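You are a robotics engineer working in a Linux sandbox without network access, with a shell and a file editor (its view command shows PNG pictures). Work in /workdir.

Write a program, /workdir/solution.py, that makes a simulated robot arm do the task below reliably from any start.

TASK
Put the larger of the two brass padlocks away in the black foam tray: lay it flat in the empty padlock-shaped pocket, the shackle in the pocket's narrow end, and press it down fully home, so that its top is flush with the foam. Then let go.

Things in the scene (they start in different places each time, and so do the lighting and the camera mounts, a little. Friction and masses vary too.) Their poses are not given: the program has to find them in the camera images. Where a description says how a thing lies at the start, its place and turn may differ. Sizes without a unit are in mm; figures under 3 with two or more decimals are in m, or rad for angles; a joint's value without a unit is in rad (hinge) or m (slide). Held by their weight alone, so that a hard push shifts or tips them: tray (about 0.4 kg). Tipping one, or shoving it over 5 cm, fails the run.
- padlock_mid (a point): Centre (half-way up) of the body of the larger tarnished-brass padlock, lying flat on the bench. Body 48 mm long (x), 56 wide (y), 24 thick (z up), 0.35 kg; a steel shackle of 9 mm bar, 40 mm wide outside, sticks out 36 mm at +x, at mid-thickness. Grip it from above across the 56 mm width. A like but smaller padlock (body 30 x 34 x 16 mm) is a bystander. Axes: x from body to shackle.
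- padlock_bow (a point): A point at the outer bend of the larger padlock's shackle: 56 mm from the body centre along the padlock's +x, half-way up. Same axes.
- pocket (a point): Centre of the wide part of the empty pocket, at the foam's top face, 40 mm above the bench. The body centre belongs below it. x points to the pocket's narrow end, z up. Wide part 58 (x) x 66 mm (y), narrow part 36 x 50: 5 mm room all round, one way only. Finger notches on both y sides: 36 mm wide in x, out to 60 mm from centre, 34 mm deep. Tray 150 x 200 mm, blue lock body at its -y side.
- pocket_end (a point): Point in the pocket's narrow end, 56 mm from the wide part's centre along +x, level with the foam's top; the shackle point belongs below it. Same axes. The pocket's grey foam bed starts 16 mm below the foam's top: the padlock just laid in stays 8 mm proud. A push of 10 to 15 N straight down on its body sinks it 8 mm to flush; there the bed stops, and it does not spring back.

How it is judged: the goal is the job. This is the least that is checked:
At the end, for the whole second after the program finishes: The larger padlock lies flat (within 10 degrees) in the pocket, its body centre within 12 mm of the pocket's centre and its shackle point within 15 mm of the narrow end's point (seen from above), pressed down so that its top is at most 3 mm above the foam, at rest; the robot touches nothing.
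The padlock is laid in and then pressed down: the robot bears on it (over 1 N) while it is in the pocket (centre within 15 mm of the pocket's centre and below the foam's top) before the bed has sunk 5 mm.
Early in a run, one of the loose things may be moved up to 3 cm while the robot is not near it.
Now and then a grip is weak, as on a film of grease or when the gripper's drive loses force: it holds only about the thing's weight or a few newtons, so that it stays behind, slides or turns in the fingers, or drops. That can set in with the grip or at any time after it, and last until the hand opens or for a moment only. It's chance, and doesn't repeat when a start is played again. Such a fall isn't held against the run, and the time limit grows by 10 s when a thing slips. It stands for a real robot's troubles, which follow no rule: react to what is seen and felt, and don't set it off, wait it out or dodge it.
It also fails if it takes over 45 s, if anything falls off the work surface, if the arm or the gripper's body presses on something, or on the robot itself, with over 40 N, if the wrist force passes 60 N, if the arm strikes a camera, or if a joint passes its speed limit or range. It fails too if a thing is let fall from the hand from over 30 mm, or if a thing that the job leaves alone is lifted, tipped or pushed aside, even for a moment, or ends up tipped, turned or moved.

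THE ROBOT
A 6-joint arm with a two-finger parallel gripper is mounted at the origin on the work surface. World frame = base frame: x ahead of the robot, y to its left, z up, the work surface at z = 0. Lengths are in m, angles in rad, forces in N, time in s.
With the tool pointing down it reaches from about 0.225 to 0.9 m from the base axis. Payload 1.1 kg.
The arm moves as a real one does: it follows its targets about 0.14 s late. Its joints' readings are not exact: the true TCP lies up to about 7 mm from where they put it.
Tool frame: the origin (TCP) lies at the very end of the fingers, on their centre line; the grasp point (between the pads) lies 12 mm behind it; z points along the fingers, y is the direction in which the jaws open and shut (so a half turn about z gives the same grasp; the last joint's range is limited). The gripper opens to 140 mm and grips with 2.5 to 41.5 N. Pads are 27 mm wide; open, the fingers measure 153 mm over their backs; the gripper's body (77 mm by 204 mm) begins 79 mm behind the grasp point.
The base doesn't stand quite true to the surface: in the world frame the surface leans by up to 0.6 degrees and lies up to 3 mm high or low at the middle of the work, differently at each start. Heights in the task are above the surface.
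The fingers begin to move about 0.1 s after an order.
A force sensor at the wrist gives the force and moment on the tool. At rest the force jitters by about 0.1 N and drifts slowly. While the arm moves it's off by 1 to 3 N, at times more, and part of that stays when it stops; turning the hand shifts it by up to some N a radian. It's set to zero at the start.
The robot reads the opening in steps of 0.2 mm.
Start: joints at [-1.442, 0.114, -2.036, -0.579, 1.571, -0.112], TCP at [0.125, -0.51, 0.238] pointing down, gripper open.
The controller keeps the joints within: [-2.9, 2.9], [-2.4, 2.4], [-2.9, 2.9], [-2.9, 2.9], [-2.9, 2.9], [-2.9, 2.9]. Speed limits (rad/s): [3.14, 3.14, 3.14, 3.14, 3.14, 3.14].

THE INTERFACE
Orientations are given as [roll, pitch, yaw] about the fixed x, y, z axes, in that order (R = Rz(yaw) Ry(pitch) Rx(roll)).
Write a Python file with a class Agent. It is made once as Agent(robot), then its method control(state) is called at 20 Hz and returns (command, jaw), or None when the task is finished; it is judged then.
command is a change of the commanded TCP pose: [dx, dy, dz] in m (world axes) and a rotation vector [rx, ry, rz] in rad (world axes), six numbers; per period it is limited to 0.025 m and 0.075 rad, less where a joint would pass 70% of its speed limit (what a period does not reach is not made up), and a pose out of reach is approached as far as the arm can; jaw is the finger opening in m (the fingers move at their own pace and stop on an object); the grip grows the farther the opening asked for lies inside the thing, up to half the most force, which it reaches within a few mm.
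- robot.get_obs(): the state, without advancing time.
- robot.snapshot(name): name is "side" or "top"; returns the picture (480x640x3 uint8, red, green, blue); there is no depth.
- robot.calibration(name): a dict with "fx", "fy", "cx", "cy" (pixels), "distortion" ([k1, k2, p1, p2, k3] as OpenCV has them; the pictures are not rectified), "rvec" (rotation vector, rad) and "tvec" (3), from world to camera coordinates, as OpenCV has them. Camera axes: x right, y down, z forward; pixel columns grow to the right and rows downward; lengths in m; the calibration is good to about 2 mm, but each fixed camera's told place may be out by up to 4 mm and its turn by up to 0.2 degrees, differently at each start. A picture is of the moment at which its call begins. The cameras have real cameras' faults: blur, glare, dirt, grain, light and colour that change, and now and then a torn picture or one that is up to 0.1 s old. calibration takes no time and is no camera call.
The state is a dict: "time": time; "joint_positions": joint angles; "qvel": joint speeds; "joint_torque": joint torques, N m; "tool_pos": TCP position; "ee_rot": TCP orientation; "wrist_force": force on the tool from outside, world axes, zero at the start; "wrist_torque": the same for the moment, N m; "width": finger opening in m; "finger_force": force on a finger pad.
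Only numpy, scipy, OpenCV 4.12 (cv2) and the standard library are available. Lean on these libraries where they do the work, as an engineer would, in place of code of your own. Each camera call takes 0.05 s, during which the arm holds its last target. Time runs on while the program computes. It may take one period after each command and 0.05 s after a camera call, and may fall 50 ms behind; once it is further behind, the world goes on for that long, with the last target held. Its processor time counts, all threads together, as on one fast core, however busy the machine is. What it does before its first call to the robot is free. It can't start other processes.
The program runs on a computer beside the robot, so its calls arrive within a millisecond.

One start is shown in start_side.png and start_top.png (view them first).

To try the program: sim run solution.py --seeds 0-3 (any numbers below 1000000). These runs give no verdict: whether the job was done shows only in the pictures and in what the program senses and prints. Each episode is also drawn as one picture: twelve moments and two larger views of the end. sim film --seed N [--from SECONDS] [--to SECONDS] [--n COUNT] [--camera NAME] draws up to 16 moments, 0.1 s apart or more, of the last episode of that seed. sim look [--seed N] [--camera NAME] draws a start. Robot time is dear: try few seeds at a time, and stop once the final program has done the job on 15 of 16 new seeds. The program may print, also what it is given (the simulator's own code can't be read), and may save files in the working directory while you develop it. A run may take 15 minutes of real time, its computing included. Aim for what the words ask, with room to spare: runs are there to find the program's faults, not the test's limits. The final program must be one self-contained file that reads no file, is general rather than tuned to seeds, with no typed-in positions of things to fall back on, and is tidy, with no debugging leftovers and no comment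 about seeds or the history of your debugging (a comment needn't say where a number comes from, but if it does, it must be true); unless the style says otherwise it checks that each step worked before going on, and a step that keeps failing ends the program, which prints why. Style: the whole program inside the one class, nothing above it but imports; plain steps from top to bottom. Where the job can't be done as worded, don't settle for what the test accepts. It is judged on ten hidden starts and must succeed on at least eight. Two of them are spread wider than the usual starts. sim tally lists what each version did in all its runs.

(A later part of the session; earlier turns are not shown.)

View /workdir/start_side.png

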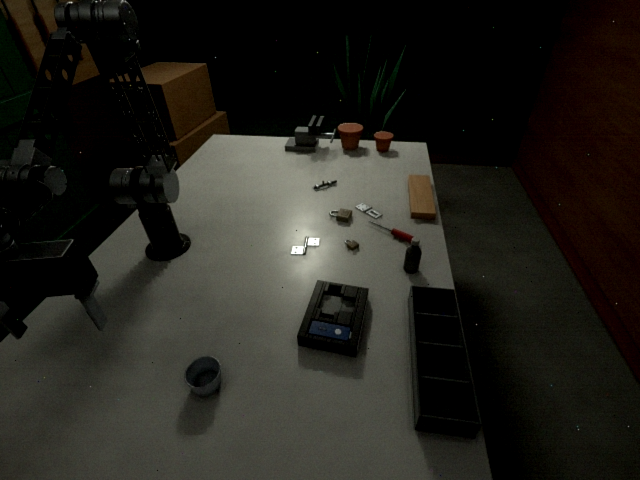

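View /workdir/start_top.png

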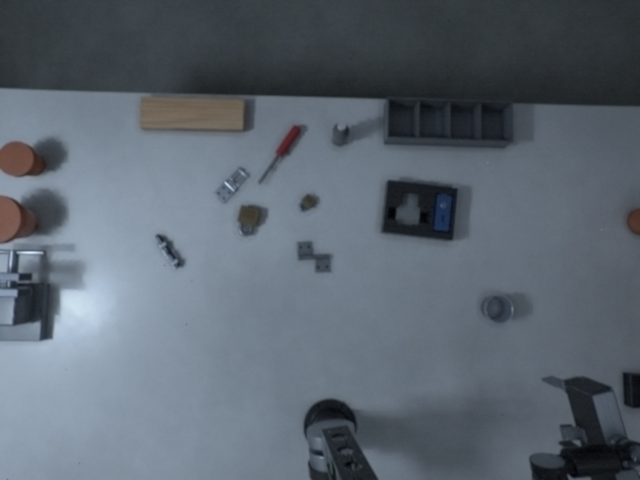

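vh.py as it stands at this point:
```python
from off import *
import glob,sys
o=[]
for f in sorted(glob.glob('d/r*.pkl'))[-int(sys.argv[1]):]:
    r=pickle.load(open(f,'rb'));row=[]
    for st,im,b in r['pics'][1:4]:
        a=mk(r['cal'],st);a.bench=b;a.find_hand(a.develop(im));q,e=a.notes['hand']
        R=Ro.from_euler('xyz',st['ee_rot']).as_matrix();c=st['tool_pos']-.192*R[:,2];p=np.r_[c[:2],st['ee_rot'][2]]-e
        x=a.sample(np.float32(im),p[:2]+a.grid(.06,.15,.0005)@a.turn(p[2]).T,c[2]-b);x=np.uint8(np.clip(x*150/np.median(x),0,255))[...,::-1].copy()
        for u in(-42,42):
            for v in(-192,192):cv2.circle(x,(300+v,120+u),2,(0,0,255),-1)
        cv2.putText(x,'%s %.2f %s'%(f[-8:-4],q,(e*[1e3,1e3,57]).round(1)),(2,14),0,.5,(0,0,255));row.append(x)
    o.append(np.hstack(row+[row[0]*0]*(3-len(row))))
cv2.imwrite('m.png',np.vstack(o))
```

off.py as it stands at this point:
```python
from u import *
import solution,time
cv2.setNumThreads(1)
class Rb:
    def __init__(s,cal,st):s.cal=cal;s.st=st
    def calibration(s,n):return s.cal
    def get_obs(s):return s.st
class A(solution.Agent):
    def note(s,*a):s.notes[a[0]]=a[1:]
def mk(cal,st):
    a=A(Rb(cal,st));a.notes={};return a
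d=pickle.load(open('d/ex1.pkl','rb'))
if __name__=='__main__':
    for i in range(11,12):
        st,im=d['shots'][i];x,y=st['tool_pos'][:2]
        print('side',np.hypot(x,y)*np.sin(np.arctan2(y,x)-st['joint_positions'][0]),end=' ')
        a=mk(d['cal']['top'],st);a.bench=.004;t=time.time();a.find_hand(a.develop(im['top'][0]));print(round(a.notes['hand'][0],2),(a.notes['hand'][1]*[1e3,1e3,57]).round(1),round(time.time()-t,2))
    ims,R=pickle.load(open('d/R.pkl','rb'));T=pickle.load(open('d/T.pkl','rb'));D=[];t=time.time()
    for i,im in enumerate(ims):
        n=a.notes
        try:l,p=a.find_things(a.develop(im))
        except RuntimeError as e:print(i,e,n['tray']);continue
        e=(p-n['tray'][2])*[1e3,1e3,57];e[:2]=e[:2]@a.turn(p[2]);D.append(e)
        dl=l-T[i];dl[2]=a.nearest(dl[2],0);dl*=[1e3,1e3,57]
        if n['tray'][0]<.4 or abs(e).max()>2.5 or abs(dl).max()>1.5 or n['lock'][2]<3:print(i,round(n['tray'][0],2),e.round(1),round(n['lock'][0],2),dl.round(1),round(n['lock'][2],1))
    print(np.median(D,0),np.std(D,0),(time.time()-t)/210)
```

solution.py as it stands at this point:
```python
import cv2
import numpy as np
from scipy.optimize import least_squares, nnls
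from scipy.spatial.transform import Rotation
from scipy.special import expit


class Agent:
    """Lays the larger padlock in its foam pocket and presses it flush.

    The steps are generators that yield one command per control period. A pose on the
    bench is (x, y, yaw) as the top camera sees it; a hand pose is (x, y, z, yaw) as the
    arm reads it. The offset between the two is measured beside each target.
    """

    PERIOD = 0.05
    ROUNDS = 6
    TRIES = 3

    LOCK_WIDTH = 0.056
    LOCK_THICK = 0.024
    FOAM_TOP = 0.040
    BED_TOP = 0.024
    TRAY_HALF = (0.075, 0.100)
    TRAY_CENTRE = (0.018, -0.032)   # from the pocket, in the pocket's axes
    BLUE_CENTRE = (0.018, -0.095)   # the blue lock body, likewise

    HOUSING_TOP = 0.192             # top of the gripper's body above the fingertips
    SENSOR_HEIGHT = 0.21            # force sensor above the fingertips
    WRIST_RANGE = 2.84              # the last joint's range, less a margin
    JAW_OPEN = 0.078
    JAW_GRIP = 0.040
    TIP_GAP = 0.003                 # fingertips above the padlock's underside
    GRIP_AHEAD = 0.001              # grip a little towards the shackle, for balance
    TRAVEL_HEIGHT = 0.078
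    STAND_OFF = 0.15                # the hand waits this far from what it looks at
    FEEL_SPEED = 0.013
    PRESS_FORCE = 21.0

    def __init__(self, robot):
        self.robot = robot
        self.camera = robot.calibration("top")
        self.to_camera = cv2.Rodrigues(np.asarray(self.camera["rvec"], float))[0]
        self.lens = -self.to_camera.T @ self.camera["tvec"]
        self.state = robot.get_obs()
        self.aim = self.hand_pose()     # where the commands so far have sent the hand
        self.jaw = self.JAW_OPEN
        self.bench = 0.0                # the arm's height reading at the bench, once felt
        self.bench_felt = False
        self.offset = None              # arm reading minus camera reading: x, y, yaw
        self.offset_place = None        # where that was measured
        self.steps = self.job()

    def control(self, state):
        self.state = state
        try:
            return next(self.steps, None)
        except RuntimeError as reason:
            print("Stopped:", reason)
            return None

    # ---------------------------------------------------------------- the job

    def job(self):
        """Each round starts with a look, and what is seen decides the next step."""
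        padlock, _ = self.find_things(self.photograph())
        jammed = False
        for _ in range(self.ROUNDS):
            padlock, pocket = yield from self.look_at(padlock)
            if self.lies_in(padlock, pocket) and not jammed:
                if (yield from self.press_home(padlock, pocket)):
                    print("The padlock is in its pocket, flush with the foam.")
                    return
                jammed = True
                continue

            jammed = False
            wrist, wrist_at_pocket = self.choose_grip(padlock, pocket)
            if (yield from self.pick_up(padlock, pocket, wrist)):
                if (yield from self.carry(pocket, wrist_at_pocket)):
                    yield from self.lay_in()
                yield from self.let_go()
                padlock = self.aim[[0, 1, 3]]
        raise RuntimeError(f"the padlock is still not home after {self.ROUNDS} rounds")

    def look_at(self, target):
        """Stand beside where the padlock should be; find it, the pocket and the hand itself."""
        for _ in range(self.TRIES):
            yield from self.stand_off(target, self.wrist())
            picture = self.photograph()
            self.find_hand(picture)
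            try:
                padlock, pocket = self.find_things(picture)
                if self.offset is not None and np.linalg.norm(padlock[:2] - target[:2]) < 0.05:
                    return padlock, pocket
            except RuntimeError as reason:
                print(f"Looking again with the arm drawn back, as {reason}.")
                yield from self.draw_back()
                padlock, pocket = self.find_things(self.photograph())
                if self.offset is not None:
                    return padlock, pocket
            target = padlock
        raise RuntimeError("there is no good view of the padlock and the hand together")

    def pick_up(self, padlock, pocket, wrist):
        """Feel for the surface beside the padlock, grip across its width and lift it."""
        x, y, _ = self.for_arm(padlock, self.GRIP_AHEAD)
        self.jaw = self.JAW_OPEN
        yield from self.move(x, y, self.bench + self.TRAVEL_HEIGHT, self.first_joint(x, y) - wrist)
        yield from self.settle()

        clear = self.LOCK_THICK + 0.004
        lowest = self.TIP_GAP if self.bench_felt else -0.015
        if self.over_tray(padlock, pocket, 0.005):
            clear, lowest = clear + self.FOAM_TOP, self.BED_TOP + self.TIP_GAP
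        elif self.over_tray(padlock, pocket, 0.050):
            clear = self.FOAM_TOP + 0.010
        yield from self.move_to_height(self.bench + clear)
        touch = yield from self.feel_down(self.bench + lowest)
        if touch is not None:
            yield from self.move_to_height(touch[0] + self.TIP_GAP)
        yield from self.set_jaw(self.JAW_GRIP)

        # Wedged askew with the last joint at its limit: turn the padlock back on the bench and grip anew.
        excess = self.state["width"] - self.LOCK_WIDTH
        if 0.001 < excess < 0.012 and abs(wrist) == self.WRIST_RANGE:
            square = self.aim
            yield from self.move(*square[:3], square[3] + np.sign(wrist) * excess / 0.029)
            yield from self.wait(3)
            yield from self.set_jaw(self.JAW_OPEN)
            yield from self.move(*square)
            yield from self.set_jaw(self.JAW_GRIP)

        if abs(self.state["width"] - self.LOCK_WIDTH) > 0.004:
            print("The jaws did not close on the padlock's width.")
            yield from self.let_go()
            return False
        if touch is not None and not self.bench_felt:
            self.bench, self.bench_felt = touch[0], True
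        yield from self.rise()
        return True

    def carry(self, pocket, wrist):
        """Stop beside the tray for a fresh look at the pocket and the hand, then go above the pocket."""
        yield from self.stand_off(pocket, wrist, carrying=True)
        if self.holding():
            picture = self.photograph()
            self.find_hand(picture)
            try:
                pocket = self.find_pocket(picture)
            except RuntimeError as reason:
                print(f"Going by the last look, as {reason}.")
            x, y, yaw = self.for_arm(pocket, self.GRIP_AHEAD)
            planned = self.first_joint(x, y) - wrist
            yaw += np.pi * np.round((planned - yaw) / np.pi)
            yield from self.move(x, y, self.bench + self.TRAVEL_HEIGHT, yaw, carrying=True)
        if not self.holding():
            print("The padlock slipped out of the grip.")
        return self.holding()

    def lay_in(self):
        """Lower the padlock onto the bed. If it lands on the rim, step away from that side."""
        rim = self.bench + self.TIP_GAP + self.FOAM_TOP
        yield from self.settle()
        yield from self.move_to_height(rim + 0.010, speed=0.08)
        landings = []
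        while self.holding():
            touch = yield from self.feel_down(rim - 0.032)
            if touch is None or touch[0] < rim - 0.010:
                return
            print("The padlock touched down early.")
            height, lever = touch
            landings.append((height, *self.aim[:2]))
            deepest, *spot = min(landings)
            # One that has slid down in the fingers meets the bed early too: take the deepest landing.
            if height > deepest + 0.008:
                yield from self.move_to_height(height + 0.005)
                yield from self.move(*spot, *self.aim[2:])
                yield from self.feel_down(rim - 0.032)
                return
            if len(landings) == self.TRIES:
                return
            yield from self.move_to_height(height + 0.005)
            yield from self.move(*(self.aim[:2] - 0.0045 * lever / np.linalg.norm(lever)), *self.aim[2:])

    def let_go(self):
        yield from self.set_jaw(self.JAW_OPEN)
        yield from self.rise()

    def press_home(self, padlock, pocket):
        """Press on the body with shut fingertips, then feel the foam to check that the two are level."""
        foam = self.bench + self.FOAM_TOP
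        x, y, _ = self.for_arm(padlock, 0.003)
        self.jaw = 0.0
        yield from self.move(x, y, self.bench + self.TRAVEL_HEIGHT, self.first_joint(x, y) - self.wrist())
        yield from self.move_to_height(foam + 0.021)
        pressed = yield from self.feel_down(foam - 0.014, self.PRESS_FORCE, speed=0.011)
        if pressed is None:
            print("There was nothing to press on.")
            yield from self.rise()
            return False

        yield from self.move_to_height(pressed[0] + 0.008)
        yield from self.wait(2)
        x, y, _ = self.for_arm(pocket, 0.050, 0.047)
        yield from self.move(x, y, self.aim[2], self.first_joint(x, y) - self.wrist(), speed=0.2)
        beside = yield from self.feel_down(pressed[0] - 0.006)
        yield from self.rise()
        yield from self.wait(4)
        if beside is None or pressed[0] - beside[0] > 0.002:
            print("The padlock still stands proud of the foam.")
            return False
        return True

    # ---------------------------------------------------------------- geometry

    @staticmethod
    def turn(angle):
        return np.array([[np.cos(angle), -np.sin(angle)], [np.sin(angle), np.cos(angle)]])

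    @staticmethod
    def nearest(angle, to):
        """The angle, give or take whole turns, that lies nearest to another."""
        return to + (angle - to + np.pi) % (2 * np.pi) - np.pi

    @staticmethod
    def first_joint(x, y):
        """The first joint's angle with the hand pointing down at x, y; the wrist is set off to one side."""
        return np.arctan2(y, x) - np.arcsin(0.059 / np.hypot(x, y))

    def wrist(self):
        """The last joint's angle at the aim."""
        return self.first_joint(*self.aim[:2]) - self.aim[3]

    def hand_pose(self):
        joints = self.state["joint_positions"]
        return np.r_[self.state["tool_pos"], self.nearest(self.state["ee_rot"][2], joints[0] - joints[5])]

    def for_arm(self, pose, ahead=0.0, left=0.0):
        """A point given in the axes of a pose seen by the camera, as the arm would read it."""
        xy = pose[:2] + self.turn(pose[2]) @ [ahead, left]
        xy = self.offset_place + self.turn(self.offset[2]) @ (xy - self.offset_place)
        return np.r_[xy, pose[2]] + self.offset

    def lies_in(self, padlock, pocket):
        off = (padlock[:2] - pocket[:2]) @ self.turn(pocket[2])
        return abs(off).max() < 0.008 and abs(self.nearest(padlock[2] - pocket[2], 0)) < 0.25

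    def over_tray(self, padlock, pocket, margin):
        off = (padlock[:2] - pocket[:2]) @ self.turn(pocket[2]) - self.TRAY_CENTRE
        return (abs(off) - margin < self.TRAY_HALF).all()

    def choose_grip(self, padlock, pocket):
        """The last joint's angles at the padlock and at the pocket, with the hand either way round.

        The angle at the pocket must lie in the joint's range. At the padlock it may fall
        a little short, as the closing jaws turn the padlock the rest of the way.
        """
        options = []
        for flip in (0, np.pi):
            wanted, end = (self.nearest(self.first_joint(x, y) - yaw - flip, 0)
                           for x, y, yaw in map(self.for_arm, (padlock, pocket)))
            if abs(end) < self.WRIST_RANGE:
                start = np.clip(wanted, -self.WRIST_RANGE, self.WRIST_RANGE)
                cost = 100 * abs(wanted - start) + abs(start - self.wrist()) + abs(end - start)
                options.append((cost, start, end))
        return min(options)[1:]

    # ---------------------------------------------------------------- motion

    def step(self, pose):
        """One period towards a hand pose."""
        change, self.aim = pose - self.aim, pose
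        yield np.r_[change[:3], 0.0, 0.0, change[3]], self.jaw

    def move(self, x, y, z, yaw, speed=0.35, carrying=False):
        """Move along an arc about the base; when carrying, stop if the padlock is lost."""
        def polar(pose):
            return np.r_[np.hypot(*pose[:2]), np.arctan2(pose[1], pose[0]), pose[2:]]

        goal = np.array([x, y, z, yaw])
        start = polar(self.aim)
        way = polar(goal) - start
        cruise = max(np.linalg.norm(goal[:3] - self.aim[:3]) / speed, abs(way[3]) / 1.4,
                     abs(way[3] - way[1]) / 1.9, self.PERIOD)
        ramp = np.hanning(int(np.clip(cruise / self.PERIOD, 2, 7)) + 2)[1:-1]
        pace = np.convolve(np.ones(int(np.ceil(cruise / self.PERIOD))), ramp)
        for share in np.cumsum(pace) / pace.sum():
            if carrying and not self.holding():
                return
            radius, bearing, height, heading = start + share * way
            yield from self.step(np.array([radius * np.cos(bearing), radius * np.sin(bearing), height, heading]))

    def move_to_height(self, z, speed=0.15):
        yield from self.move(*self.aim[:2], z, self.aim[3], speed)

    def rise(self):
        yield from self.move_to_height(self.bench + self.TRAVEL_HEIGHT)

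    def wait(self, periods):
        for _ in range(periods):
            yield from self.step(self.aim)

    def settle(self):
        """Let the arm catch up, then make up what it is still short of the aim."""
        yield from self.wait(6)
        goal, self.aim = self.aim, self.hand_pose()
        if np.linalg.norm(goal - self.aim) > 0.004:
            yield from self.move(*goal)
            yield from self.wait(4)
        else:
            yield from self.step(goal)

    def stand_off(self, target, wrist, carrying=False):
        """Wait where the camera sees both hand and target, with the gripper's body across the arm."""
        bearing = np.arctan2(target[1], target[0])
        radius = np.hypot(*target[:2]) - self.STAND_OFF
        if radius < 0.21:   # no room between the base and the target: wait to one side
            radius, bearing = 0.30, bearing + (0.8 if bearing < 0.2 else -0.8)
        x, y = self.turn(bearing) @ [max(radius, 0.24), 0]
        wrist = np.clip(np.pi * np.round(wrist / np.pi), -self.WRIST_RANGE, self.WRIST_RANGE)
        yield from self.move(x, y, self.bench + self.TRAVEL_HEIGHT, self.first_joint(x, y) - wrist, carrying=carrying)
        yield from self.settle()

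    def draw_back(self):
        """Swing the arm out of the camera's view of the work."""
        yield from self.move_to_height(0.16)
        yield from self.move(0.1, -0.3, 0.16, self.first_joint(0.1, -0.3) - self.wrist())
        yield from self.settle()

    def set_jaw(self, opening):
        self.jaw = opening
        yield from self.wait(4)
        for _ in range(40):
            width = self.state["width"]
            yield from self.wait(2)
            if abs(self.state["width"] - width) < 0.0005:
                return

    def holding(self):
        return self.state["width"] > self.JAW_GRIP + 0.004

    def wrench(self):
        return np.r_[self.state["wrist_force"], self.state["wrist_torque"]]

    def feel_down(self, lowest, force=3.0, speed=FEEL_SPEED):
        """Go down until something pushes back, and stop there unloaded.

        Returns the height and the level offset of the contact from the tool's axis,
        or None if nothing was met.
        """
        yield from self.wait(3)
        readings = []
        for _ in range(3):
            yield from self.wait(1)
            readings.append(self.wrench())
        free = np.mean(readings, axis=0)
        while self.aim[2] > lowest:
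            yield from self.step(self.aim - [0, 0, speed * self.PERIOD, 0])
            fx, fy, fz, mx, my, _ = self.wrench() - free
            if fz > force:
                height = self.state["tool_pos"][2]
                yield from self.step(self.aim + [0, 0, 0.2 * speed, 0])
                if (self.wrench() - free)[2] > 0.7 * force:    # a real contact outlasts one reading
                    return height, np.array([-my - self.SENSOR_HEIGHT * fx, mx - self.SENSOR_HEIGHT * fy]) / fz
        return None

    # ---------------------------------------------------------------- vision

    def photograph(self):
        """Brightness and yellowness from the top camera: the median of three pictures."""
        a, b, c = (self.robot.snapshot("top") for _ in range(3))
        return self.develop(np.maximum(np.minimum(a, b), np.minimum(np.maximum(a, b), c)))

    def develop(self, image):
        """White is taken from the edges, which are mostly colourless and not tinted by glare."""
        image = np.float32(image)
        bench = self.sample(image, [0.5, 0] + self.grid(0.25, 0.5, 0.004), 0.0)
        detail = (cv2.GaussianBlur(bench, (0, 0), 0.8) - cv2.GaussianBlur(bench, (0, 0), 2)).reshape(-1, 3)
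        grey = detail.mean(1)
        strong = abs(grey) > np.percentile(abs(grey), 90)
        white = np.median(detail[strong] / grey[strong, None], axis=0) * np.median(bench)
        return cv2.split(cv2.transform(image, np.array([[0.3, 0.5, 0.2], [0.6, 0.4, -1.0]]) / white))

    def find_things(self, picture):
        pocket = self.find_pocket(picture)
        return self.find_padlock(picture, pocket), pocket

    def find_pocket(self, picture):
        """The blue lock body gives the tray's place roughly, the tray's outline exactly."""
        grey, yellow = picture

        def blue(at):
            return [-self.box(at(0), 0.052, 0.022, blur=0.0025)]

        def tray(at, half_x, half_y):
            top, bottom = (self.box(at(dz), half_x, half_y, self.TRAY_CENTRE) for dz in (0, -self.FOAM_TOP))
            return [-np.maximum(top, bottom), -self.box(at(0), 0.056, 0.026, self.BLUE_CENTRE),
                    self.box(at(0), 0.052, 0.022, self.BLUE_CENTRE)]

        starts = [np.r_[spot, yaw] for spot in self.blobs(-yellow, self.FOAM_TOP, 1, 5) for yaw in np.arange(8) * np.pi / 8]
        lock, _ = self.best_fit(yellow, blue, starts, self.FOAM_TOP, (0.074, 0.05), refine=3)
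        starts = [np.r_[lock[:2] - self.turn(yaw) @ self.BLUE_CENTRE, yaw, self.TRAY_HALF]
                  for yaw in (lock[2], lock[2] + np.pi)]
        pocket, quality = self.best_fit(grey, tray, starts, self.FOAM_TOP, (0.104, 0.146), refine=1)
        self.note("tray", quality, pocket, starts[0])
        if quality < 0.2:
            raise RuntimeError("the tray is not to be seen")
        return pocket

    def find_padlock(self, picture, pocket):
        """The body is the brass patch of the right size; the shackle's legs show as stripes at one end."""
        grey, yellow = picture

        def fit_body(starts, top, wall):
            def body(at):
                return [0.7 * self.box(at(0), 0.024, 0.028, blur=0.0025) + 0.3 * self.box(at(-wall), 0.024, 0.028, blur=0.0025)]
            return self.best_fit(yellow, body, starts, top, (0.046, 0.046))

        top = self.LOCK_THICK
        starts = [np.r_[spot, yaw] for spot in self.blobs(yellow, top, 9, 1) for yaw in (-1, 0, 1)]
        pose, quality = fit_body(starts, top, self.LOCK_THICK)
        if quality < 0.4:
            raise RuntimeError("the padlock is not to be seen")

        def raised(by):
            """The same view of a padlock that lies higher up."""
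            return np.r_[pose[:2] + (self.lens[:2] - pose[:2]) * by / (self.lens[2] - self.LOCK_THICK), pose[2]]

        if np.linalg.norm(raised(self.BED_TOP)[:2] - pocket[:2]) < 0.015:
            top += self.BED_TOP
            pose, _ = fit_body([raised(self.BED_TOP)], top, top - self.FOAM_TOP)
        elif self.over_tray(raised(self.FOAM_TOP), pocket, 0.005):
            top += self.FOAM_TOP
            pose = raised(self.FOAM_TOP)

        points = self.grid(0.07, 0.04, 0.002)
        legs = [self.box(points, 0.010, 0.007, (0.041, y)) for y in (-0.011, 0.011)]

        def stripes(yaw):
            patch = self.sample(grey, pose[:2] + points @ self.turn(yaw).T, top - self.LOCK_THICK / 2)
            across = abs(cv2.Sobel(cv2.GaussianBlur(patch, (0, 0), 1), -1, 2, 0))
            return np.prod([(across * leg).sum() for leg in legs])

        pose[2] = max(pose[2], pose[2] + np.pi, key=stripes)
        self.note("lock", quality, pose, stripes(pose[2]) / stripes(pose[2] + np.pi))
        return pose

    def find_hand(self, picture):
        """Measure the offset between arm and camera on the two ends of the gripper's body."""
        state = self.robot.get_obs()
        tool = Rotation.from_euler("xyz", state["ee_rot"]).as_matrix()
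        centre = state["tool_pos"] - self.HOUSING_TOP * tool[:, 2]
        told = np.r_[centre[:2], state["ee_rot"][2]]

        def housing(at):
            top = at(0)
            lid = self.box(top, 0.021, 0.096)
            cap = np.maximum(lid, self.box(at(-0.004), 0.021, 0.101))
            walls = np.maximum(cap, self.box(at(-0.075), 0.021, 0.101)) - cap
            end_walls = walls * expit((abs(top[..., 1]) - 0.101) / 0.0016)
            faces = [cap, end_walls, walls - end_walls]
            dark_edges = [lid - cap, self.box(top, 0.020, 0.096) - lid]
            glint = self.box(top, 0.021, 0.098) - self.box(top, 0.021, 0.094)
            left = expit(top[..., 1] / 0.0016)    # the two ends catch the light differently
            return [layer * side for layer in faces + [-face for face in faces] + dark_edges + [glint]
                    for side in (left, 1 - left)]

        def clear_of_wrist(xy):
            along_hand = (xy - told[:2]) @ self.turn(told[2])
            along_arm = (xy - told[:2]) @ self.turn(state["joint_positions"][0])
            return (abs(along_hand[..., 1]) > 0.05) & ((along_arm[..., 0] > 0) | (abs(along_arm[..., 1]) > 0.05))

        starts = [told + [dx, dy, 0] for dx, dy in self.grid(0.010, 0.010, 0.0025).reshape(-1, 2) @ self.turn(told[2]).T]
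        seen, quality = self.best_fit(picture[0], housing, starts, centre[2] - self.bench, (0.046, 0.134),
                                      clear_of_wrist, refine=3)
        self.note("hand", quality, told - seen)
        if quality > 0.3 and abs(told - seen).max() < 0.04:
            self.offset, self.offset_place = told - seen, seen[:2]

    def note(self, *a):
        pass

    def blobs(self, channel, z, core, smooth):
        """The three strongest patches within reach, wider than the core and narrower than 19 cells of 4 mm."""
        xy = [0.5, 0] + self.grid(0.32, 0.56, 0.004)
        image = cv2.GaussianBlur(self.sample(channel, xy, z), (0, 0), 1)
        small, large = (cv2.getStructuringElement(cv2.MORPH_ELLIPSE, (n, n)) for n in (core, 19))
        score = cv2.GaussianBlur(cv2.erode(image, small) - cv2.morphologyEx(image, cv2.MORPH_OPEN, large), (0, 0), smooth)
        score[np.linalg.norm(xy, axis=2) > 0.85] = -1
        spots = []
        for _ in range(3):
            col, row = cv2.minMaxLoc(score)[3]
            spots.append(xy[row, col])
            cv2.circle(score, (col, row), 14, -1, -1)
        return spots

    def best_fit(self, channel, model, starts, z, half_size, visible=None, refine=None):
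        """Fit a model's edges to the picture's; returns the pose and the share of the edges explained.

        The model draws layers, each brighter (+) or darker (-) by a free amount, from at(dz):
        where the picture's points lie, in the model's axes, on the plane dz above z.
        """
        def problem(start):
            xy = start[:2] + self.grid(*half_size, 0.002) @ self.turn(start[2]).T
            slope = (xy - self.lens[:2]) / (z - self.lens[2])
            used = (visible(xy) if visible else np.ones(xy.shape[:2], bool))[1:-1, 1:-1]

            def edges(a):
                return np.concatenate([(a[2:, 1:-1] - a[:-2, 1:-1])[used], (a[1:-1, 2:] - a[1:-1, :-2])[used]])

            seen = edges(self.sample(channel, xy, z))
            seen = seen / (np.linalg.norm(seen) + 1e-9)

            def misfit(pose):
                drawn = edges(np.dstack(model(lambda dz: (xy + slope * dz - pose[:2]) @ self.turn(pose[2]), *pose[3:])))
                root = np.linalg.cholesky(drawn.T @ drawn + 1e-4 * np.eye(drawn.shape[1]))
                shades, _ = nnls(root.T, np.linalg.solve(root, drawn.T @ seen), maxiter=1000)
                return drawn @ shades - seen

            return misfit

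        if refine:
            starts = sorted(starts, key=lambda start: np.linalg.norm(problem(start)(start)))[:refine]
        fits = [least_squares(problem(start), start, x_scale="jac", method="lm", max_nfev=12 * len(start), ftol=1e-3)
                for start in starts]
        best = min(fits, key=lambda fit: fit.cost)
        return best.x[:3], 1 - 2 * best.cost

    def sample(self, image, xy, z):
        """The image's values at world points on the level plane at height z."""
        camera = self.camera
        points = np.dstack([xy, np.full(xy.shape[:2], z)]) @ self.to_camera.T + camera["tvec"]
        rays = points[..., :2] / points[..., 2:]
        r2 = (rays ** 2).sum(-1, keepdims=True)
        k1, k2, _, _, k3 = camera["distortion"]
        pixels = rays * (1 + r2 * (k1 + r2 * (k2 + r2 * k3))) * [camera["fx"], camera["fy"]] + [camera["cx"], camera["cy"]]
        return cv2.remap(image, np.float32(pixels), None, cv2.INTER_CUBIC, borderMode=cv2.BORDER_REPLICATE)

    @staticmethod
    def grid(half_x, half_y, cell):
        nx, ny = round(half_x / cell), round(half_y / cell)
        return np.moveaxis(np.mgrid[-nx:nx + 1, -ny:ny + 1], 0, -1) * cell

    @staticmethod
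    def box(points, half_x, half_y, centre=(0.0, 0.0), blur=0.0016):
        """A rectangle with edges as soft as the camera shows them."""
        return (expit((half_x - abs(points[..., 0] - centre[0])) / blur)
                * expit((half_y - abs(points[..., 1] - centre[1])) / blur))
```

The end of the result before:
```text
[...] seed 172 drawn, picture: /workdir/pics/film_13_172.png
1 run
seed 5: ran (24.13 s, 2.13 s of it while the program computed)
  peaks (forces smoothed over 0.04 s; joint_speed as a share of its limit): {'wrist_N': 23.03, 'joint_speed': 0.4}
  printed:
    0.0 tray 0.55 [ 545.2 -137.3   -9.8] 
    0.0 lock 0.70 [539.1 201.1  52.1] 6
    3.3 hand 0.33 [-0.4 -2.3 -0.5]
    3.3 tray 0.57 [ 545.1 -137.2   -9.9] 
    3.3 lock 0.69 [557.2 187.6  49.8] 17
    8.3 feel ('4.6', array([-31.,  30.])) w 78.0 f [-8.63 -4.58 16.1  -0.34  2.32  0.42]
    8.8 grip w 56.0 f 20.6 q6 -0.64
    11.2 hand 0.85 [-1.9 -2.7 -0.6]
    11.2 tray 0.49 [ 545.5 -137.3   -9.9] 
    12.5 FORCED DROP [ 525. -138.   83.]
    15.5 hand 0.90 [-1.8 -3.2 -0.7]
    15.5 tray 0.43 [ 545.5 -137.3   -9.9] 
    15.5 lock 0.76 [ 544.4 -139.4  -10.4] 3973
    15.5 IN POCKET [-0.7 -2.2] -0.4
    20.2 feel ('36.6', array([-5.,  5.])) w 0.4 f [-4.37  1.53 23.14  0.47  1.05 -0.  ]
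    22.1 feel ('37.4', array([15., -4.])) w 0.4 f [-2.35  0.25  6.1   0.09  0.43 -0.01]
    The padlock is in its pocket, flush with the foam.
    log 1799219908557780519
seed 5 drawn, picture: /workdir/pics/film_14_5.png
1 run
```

```bash
cd /workdir; python3 vh.py 4; sim tally | tail -5
```

View /workdir/m.png

View /workdir/pics/film_11_3.png

```text
version 5, f.py: 1 runs, on seeds 3; peak wrist force 23 N, highest fall 44 mm, largest shift of a thing to be left alone 0 mm
version 6, f.py: 1 runs, on seeds 4; peak wrist force 24 N, highest fall 38 mm, largest shift of a thing to be left alone 0 mm
version 7, f.py: 1 runs, on seeds 172; peak wrist force 24 N, highest fall 0 mm, largest shift of a thing to be left alone 0 mm
version 8, f.py: 1 runs, on seeds 5; peak wrist force 23 N, highest fall 36 mm, largest shift of a thing to be left alone 0 mm
The program as it stands hasn't run.
```

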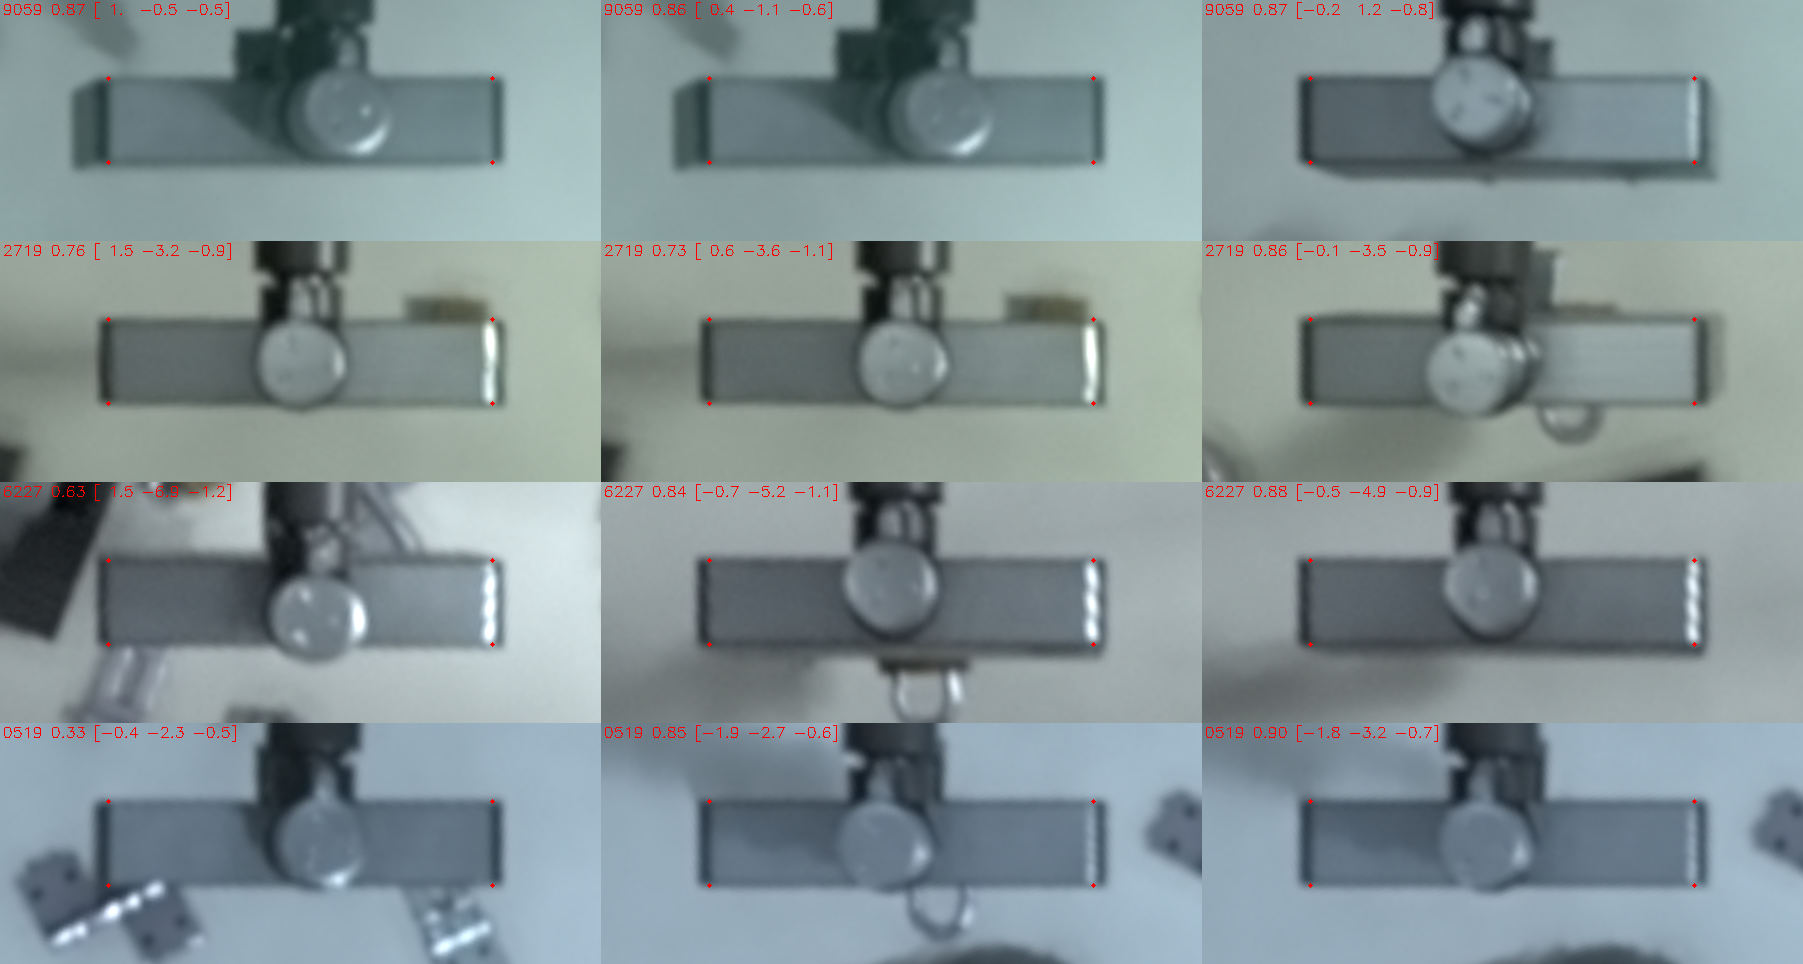

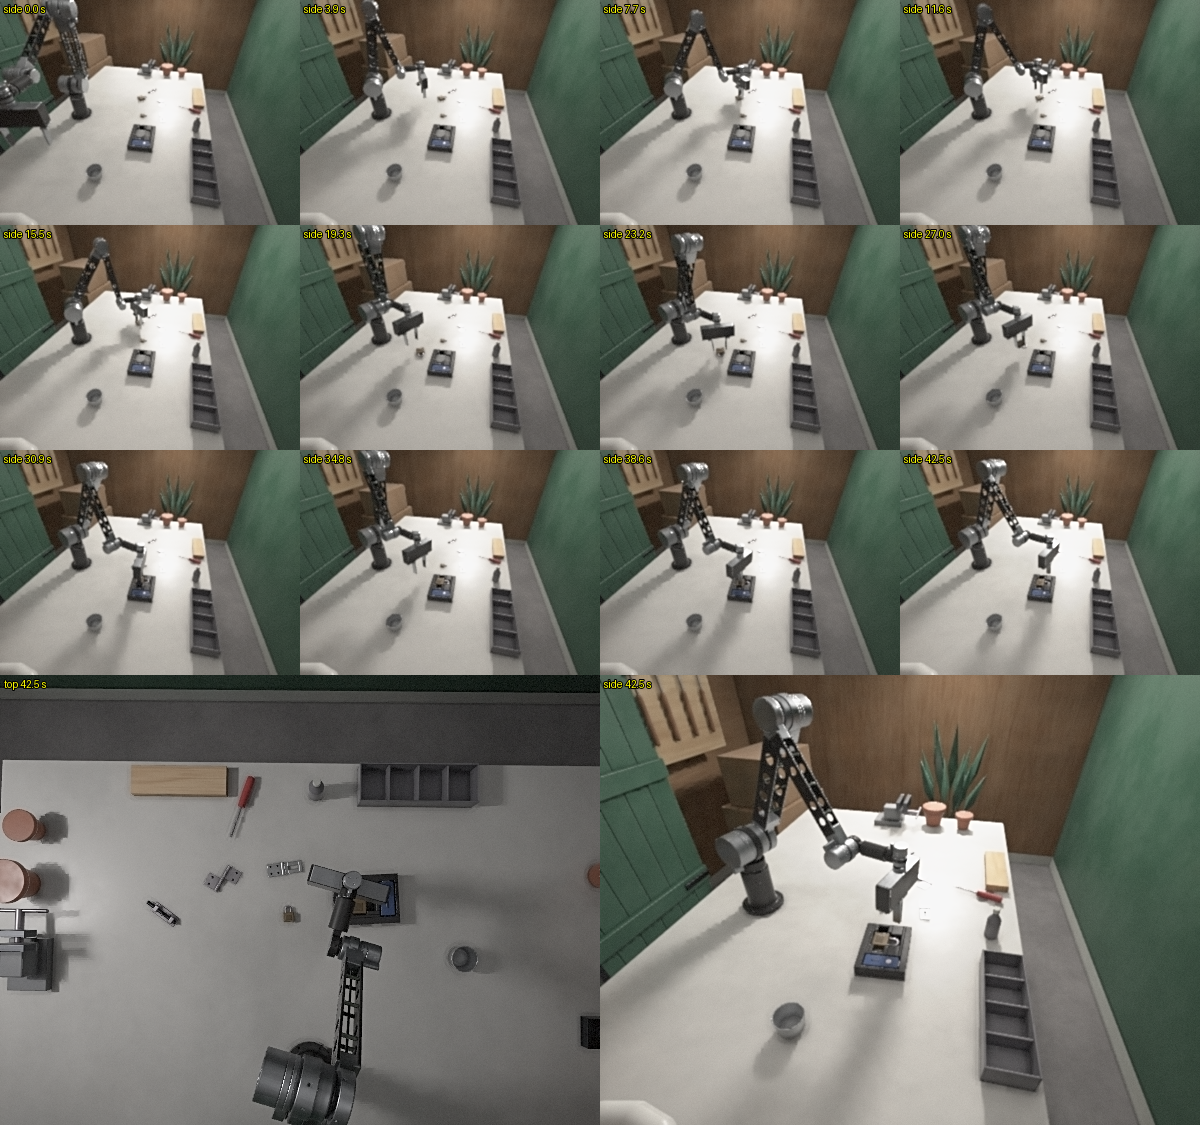

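```bash
cd /workdir; python3 - <<'E'
import re
s=open('solution.py').read()
a=s.index("    def look_at");b=s.index("    def pick_up")
s=s[:a]+'''    def look_at(self, target):
        """Stand beside where the padlock should be; find the hand itself, the pocket and the padlock."""
        distance = self.STAND_OFF
        for _ in range(self.TRIES):
            yield from self.stand_off(target, self.wrist(), distance)
            picture = self.photograph()
            self.find_hand(picture)
            if self.offset is None:
                print("The hand is hard to make out here.")
                distance += 0.07
                continue
            try:
                pocket = self.find_pocket(picture)
                padlock = self.find_padlock(self.photograph(), pocket)    # last, to be as fresh as can be
            except RuntimeError as reason:
                print(f"Looking again with the arm drawn back, as {reason}.")
                yield from self.draw_back()
                return self.find_things(self.photograph())
            if np.linalg.norm(padlock[:2] - target[:2]) < 0.05:
                return padlock, pocket
            target = padlock
        raise RuntimeError("there is no good view of the padlock and the hand together")

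'''+s[b:]
s=s.replace('''        clear = self.LOCK_THICK + 0.004
        lowest = self.TIP_GAP if self.bench_felt else -0.015
''','''        clear = self.LOCK_THICK + (0.006 if self.bench_felt else 0.013)
        lowest = self.TIP_GAP if self.bench_felt else -0.015
''').replace('''        elif self.over_tray(padlock, pocket, 0.050):''','''        elif self.over_tray(padlock, pocket, 0.045):''')
s=s.replace('''        touch = yield from self.feel_down(self.bench + lowest)
''','''        touch = yield from self.feel_down(self.bench + lowest, speed=0.017)
        if not self.bench_felt and (touch is None or touch[0] > 0.016):
            print("The fingers did not reach the bench beside the padlock.")
            yield from self.rise()
            return False
''').replace("if touch is not None and not self.bench_felt:","if not self.bench_felt:")
s=s.replace("self.stand_off(pocket, wrist, carrying=True)","self.stand_off(pocket, wrist, self.STAND_OFF, carrying=True)").replace("def stand_off(self, target, wrist, carrying","def stand_off(self, target, wrist, distance, carrying")
s=s.replace('''        radius = np.hypot(*target[:2]) - self.STAND_OFF
        if radius < 0.21: ''','''        radius = np.hypot(*target[:2]) - distance
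        if radius < 0.21: ''')
s=s.replace("(0.046, 0.134)","(0.040, 0.128)")
s=re.sub(r'        self\.note\(.*\n','',s).replace("    def note(self, *a):\n        pass\n\n","")
open('solution.py','w').write(s)
w=open('wrap.txt').read()
a=w.index("    def note");b=w.index("    def develop")
w=w[:a]+'''    def best_fit(s,*a,**k):
        r=super().best_fit(*a,**k); s.q=r[1]; return r
    def find_hand(s,p):
        super().find_hand(p); s.say('hand %.2f'%s.q,None if s.offset is None else (s.offset*[1e3,1e3,57.3]).round(1))
    def find_padlock(s,p,k):
        r=super().find_padlock(p,k); s.say('lock %.2f'%s.q,(r*[1e3,1e3,57.3]).round(),'tray',(k*[1e3,1e3,57.3]).round()); return r
'''+w[b:]
open('wrap.txt','w').write(w)
E
t(){ (cat solution.py wrap.txt; echo "MODE,ARG=$2"; cat fault.txt) > f.py; sim run f.py --seeds $1; }
t 4 "'dist',0.10"; t 6 "'dist',0.125"; t 3 "'dist',0.085"
```

```text
seed 4: ran (28.34 s, 2.34 s of it while the program computed)
  peaks (forces smoothed over 0.04 s; joint_speed as a share of its limit): {'wrist_N': 23.37, 'joint_speed': 0.31}
  printed:
    0.0 lock 0.77 [613.  15.  22.] tray [ 532. -252.  341.]
    2.8 hand 0.76 [ 1.4 -3.  -0.8]
    2.8 lock 0.77 [613.  15.  22.] tray [ 532. -252.  341.]
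    6.1 feel ('30.7', array([-23.,  41.])) w 78.0 f [-1.96 -0.14  8.99  0.37  0.65  0.07]
    The fingers did not reach the bench beside the padlock.
    7.8 hand 0.75 [ 0.5 -3.7 -1.3]
    7.8 lock 0.76 [605.  31.  23.] tray [ 532. -252.  341.]
    12.6 feel ('6.7', array([-20.,  39.])) w 78.0 f [-12.35  -2.38  21.01   0.36   3.08   0.54]
    13.1 grip w 55.8 f 20.7 q6 -0.43
    15.5 hand 0.87 [-0.2 -3.6 -0.9]
    16.6 FORCED DROP [ 446. -215.   85.]
    19.8 hand 0.93 [-0.1 -3.2 -0.7]
    19.8 lock 0.75 [ 535. -256.  -22.] tray [ 533. -252.  340.]
    19.8 IN POCKET [ 3.5 -2.9] -2.3
    24.4 feel ('40.7', array([-7.,  4.])) w 0.4 f [-5.17  3.32 23.13  0.81  1.27 -0.08]
    26.4 feel ('40.7', array([ 9., -0.])) w 0.4 f [-3.02  0.71  8.62  0.26  0.69 -0.06]
    The padlock is in its pocket, flush with the foam.
    log 1799219983122904136
seed 4 drawn, picture: /workdir/pics/film_15_4.png
1 run
seed 6: ran (45.01 s, 2.56 s of it while the program computed)
  peaks (forces smoothed over 0.04 s; joint_speed as a share of its limit): {'wrist_N': 25.45, 'joint_speed': 0.45}
  printed:
    0.0 lock 0.77 [564. 181. -62.] tray [ 465. -106.   -6.]
    3.2 hand 0.81 [ 0.5 -2.4 -0.8]
    3.2 lock 0.79 [564. 181. -60.] tray [ 465. -106.  354.]
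    6.9 feel ('30.2', array([-58., -13.])) w 78.0 f [-2.81 -0.89 12.47 -0.31  1.07 -0.03]
    The fingers did not reach the bench beside the padlock.
    9.1 hand 0.81 [ 0.3 -2.8 -0.7]
    9.1 lock 0.78 [548. 172. -60.] tray [ 465. -106.  354.]
    14.2 feel ('6.4', array([30., 22.])) w 77.8 f [-13.34  -3.75  21.23  -0.49   2.6    0.16]
    14.7 grip w 56.0 f 20.7 q6 1.26
    16.3 FORCED DROP [447.  14.  84.]
    The padlock slipped out of the grip.
    19.3 hand 0.82 [ 1.9 -2.3 -0.4]
    19.3 lock 0.70 [326. -43. 187.] tray [ 465. -106.  355.]
    25.6 feel None w 78.0 f [-0.26 -0.7  -0.24  0.01 -0.   -0.02]
    26.0 grip w 56.0 f 20.7 q6 2.70
    29.4 hand 0.91 [-0.6 -0.4 -0.9]
    34.3 feel ('26.2', array([-6., 42.])) w 56.0 f [-1.76  0.85  7.73  0.44  0.41  0.02]
    36.5 hand 0.90 [-1.4 -0.2 -1.1]
    36.5 lock 0.72 [ 461. -106.   -5.] tray [ 465. -106.   -6.]
    36.5 IN POCKET [-3.5 -0.5] 0.1
    41.0 feel ('39.3', array([-11.,   2.])) w 0.4 f [-4.910e+00  1.860e+00  2.622e+01  4.000e-01  1.180e+00 -1.000e-02]
    43.0 feel ('39.4', array([-11.,   6.])) w 0.4 f [-3.58  0.43 11.18  0.13  0.76 -0.05]
    The padlock is in its pocket, flush with the foam.
    log 1799220009319390882
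seed 6 drawn, picture: /workdir/pics/film_16_6.png
1 run
seed 3: ran (24.39 s, 1.99 s of it while the program computed)
  peaks (forces smoothed over 0.04 s; joint_speed as a share of its limit): {'wrist_N': 29.24, 'joint_speed': 0.3}
  printed:
    0.0 lock 0.75 [390. 306.  46.] tray [ 493. -138.    4.]
    3.4 hand 0.87 [ 0.9 -0.6 -0.5]
    3.4 lock 0.77 [370. 306.  47.] tray [ 493. -138.    4.]
    8.5 feel ('0.2', array([ 25., -15.])) w 78.0 f [-14.57  -6.96  28.02  -1.74   2.46  -0.33]
    9.0 grip w 56.0 f 20.6 q6 -0.24
    11.7 hand 0.90 [-1.7 -0.3 -1. ]
    12.8 FORCED DROP [ 416. -119.   79.]
    16.0 hand 0.93 [-1.8 -0.  -1. ]
    16.0 lock 0.75 [ 502. -140.    2.] tray [ 496. -138.    3.]
    16.0 IN POCKET [ 5.5 -2.7] -1.3
    20.6 feel ('40.0', array([-4.,  1.])) w 0.4 f [-4.92  2.33 24.5   0.51  1.04 -0.08]
    22.5 feel ('41.0', array([17., -1.])) w 0.4 f [-2.75  0.79  7.67  0.13  0.4  -0.01]
    The padlock is in its pocket, flush with the foam.
    log 1799220044960789667
seed 3 drawn, picture: /workdir/pics/film_17_3.png
1 run
```

```bash
cd /workdir; python3 - <<'E'
s=open('solution.py').read()
s=s.replace('''        self.camera = robot.calibration("top")
        self.to_camera = cv2.Rodrigues(np.asarray(self.camera["rvec"], float))[0]
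        self.lens = -self.to_camera.T @ self.camera["tvec"]
''','''        self.cameras = {name: robot.calibration(name) for name in ("top", "side")}
        top = self.cameras["top"]
        self.lens = -Rotation.from_rotvec(top["rvec"]).inv().apply(top["tvec"])
''')
s=s.replace("        self.steps = self.job()","        self.side_view = None           # the side camera's picture at the last look\n        self.steps = self.job()")
s=s.replace('''                padlock = self.find_padlock(self.photograph(), pocket)    # last, to be as fresh as can be
''','''                padlock = self.find_padlock(picture, pocket)
''')
s=s.replace('''                pocket = self.find_pocket(picture)
                padlock = self.find_padlock(picture, pocket)
''','''                padlock, pocket = self.find_things(picture)
''')
s=s.replace('''self.wrist(), distance)
            picture''','''self.wrist(), distance)
            self.side_view = self.snapshot("side")
            picture''')
s=s.replace('''        yield from self.settle()

        clear =''','''        yield from self.settle()
        if not self.bench_felt and self.has_moved(padlock):
            print("The padlock has been moved.")
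            return False

        clear =''').replace("speed=0.017","speed=0.015")
a=s.index("    def photograph");b=s.index("        bench = self.sample(image")
s=s[:a]+'''    def snapshot(self, camera):
        """The median of three pictures, which gets rid of a torn one."""
        a, b, c = (self.robot.snapshot(camera) for _ in range(3))
        return np.float32(np.maximum(np.minimum(a, b), np.minimum(np.maximum(a, b), c)))

    def photograph(self):
        """Brightness and yellowness from the top camera.

        White is taken from the edges, which are mostly colourless and not tinted by glare.
        """
        image = self.snapshot("top")
'''+s[b:]
s=s.replace('''    def blobs(self''','''    def has_moved(self, padlock):
        """Has the padlock shifted since the last look? The side camera sees it under the hovering hand."""
        xy = padlock[:2] + self.grid(0.080, 0.086, 0.002)
        before, now = (self.sample(image.mean(2), xy, self.LOCK_THICK / 2, "side")
                       for image in (self.side_view, self.snapshot("side")))
        before, now = (cv2.GaussianBlur(a, (0, 0), 1.5) - cv2.GaussianBlur(a, (0, 0), 6) for a in (before, now))
        match = cv2.matchTemplate(now, before[18:-18, 18:-18], cv2.TM_CCOEFF_NORMED)
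        return match.max() > max(0.4, match[17:20, 17:20].max() + 0.1)

    def blobs(self''')
a=s.index("    def sample(");b=s.index("        rays = points")
s=s[:a]+'''    def sample(self, image, xy, z, name="top"):
        """The image's values at world points on the level plane at height z."""
        camera = self.cameras[name]
        to_camera = Rotation.from_rotvec(camera["rvec"]).as_matrix()
        points = np.dstack([xy, np.full(xy.shape[:2], z)]) @ to_camera.T + camera["tvec"]
'''+s[b:]
open('solution.py','w').write(s)
w=open('wrap.txt').read()
a=w.index("    def develop");b=w.index("    def lies_in")
w=w[:a]+'''    def snapshot(s,n):
        im=super().snapshot(n)
        if n=='top': s.pics.append((s.robot.get_obs(),np.uint8(im),s.bench))
        return im
    def has_moved(s,p):
        o=cv2.matchTemplate
        def f(*a):
            m=o(*a); s.say('match %.2f here %.2f'%(m.max(),m[17:20,17:20].max())); return m
        cv2.matchTemplate=f; r=super().has_moved(p); cv2.matchTemplate=o; return r
'''+w[b:]
open('wrap.txt','w').write(w.replace("cal=s.camera)","cal=s.cameras['top'])"))
o=open('off.py').read().replace("    def note(s,*a):s.notes[a[0]]=a[1:]","    def snapshot(s,n):return np.float32(s.im)\n    def develop(s,im):s.im=im;return s.photograph()")
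open('off.py','w').write(o)
E
t(){ (cat solution.py wrap.txt; echo "MODE,ARG=$2"; cat fault.txt) > f.py; sim run f.py --seeds $1; }
t 4 "'aim',[0.0,0.022]"; t 105 "'aim',[-0.045,0.0]"; t 6 "'none',0"
```

```text
seed 4: ran (44.59 s, 2.94 s of it while the program computed)
  peaks (forces smoothed over 0.04 s; joint_speed as a share of its limit): {'wrist_N': 24.6, 'joint_speed': 0.31}
  printed:
    0.0 lock 0.77 [613.  15.  22.] tray [ 532. -252.  341.]
    2.8 hand 0.76 [ 1.6 -3.4 -1.1]
    2.8 lock 0.78 [613.  15.  23.] tray [ 532. -252.  341.]
    4.7 match 0.73 here 0.04
    The padlock has been moved.
    5.9 hand 0.76 [ 1.4 -3.8 -1.1]
    5.9 lock 0.76 [604.  31.  24.] tray [ 532. -252.  341.]
    7.8 match 0.85 here 0.85
    10.9 feel ('6.7', array([ 5., 26.])) w 78.0 f [-10.41  -1.92  18.18   0.33   2.58   0.44]
    11.4 grip w 56.0 f 20.6 q6 -0.45
    13.8 hand 0.87 [-0.5 -3.6 -0.8]
    17.4 feel ('42.9', array([-1., 14.])) w 56.0 f [-1.28  0.69  5.51  0.39  0.34  0.04]
    The padlock touched down early.
    18.6 feel ('42.9', array([30., 26.])) w 56.0 f [-0.76  0.16  2.81  0.27  0.19  0.04]
    The padlock touched down early.
    19.6 feel ('42.9', array([ 0., 34.])) w 56.0 f [-0.93  0.77  4.89  0.39  0.26  0.03]
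    The padlock touched down early.
    21.6 hand 0.94 [ 0.5 -3.2 -0.6]
    21.6 lock 0.72 [ 534. -243.  -22.] tray [ 532. -252.  341.]
    21.6 IN POCKET [-1.2  8.9] -2.5
    26.9 feel None w 78.0 f [-0.02 -0.01  0.24  0.01 -0.   -0.  ]
    27.3 grip w 59.8 f 20.6 q6 -0.14
    29.0 hand 0.87 [-0.5 -2.9 -0.7]
    33.9 feel ('26.3', array([ -5., -31.])) w 59.8 f [-0.72  0.86  4.59  0.01  0.33 -0.05]
    36.1 hand 0.94 [ 0.5 -3.3 -0.7]
    36.1 lock 0.74 [ 532. -250.  -19.] tray [ 532. -252.  341.]
    36.1 IN POCKET [-0.9  2.1] 0.6
    40.7 feel ('40.6', array([-10.,  -4.])) w 0.4 f [-5.42  3.62 24.56  0.82  1.33 -0.06]
    42.7 feel ('40.6', array([-6., 10.])) w 0.4 f [-1.66  0.71  7.78  0.24  0.57 -0.05]
    The padlock is in its pocket, flush with the foam.
    log 1799220106506175086
seed 4 drawn, picture: /workdir/pics/film_18_4.png
1 run
seed 105: ran (41.22 s, 2.42 s of it while the program computed)
  peaks (forces smoothed over 0.04 s; joint_speed as a share of its limit): {'wrist_N': 24.43, 'joint_speed': 0.62}
  printed:
    0.0 lock 0.80 [421. 143. -88.] tray [ 465. -101.    0.]
    2.9 hand 0.83 [-5.7 -7.6 -0.6]
    2.9 lock 0.80 [421. 143. -89.] tray [ 461. -117.    0.]
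    5.7 match 0.99 here 0.99
    8.9 feel ('6.4', array([24.,  1.])) w 78.0 f [-1.043e+01 -2.680e+00  2.587e+01 -5.000e-01  2.560e+00 -2.000e-02]
    9.4 grip w 55.8 f 20.7 q6 1.74
    11.7 hand 0.89 [-5.4 -7.  -0.6]
    15.4 feel ('43.2', array([-1., -2.])) w 55.8 f [-2.25  0.72  8.27  0.26  0.26  0.01]
    The padlock touched down early.
    16.5 feel ('43.1', array([ 11., -14.])) w 55.8 f [-2.19  0.82  7.43  0.24  0.23  0.01]
    The padlock touched down early.
    17.6 feel ('43.2', array([ 21., -22.])) w 55.8 f [-2.12  0.57  5.83  0.19  0.22 -0.01]
    The padlock touched down early.
    19.6 hand 0.90 [-4.7 -6.4 -0.7]
    19.6 lock 0.76 [ 412. -109.    1.] tray [ 461. -117.    0.]
    24.0 feel ('40.0', array([-6., 20.])) w 78.0 f [-4.08  1.15 12.43  0.69  0.77  0.06]
    24.5 grip w 56.2 f 20.6 q6 -0.43
    25.9 hand 0.88 [-6.  -6.8 -0.7]
    30.6 feel ('26.8', array([-1., 32.])) w 56.2 f [-2.12  0.23  8.76  0.42  0.51  0.  ]
    32.8 hand 0.92 [-5.  -7.  -0.6]
    32.8 lock 0.79 [ 462. -117.   -0.] tray [ 462. -117.    0.]
    32.8 IN POCKET [-0.3  0.1] -0.4
    37.2 feel ('40.0', array([-9., -1.])) w 0.4 f [-5.02  2.3  24.97  0.48  1.21 -0.03]
    39.2 feel ('40.1', array([1., 5.])) w 0.4 f [-4.22  0.9  11.95  0.24  0.84 -0.09]
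    The padlock is in its pocket, flush with the foam.
    log 1799220151596715642
seed 105 drawn, picture: /workdir/pics/film_19_105.png
1 run
seed 6: ran (31.06 s, 1.91 s of it while the program computed)
  peaks (forces smoothed over 0.04 s; joint_speed as a share of its limit): {'wrist_N': 25.18, 'joint_speed': 0.45}
  printed:
    0.0 lock 0.77 [564. 181. -62.] tray [ 465. -106.   -6.]
    3.1 hand 0.81 [ 0.9 -2.3 -0.8]
    3.1 lock 0.81 [564. 181. -61.] tray [ 465. -106.   -6.]
    5.4 match 0.96 here 0.17
    The padlock has been moved.
    7.1 hand 0.81 [ 0.9 -2.6 -0.8]
    7.1 lock 0.79 [547. 172. -61.] tray [ 465. -106.  354.]
    9.5 match 1.00 here 1.00
    12.7 feel ('6.4', array([28., 28.])) w 77.8 f [-11.73  -3.5   18.34  -0.43   2.16   0.13]
    13.2 grip w 56.0 f 20.7 q6 1.28
    15.6 hand 0.91 [-1.1 -0.7 -1. ]
    20.4 feel ('25.8', array([ 47., -16.])) w 56.0 f [-1.53  0.73  3.63  0.16  0.15 -0.02]
    22.6 hand 0.91 [-0.7 -0.4 -0.9]
    22.6 lock 0.70 [ 463. -106.   -7.] tray [ 465. -106.   -6.]
    22.6 IN POCKET [-1.7 -0.9] -1.3
    27.1 feel ('39.3', array([-12.,   0.])) w 0.4 f [-5.100e+00  1.750e+00  2.587e+01  3.900e-01  1.160e+00 -1.000e-02]
    29.1 feel ('39.4', array([4., 6.])) w 0.4 f [-3.41  0.8  10.77  0.15  0.75 -0.06]
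    The padlock is in its pocket, flush with the foam.
    log 1799220190576099372
seed 6 drawn, picture: /workdir/pics/film_20_6.png
1 run
```

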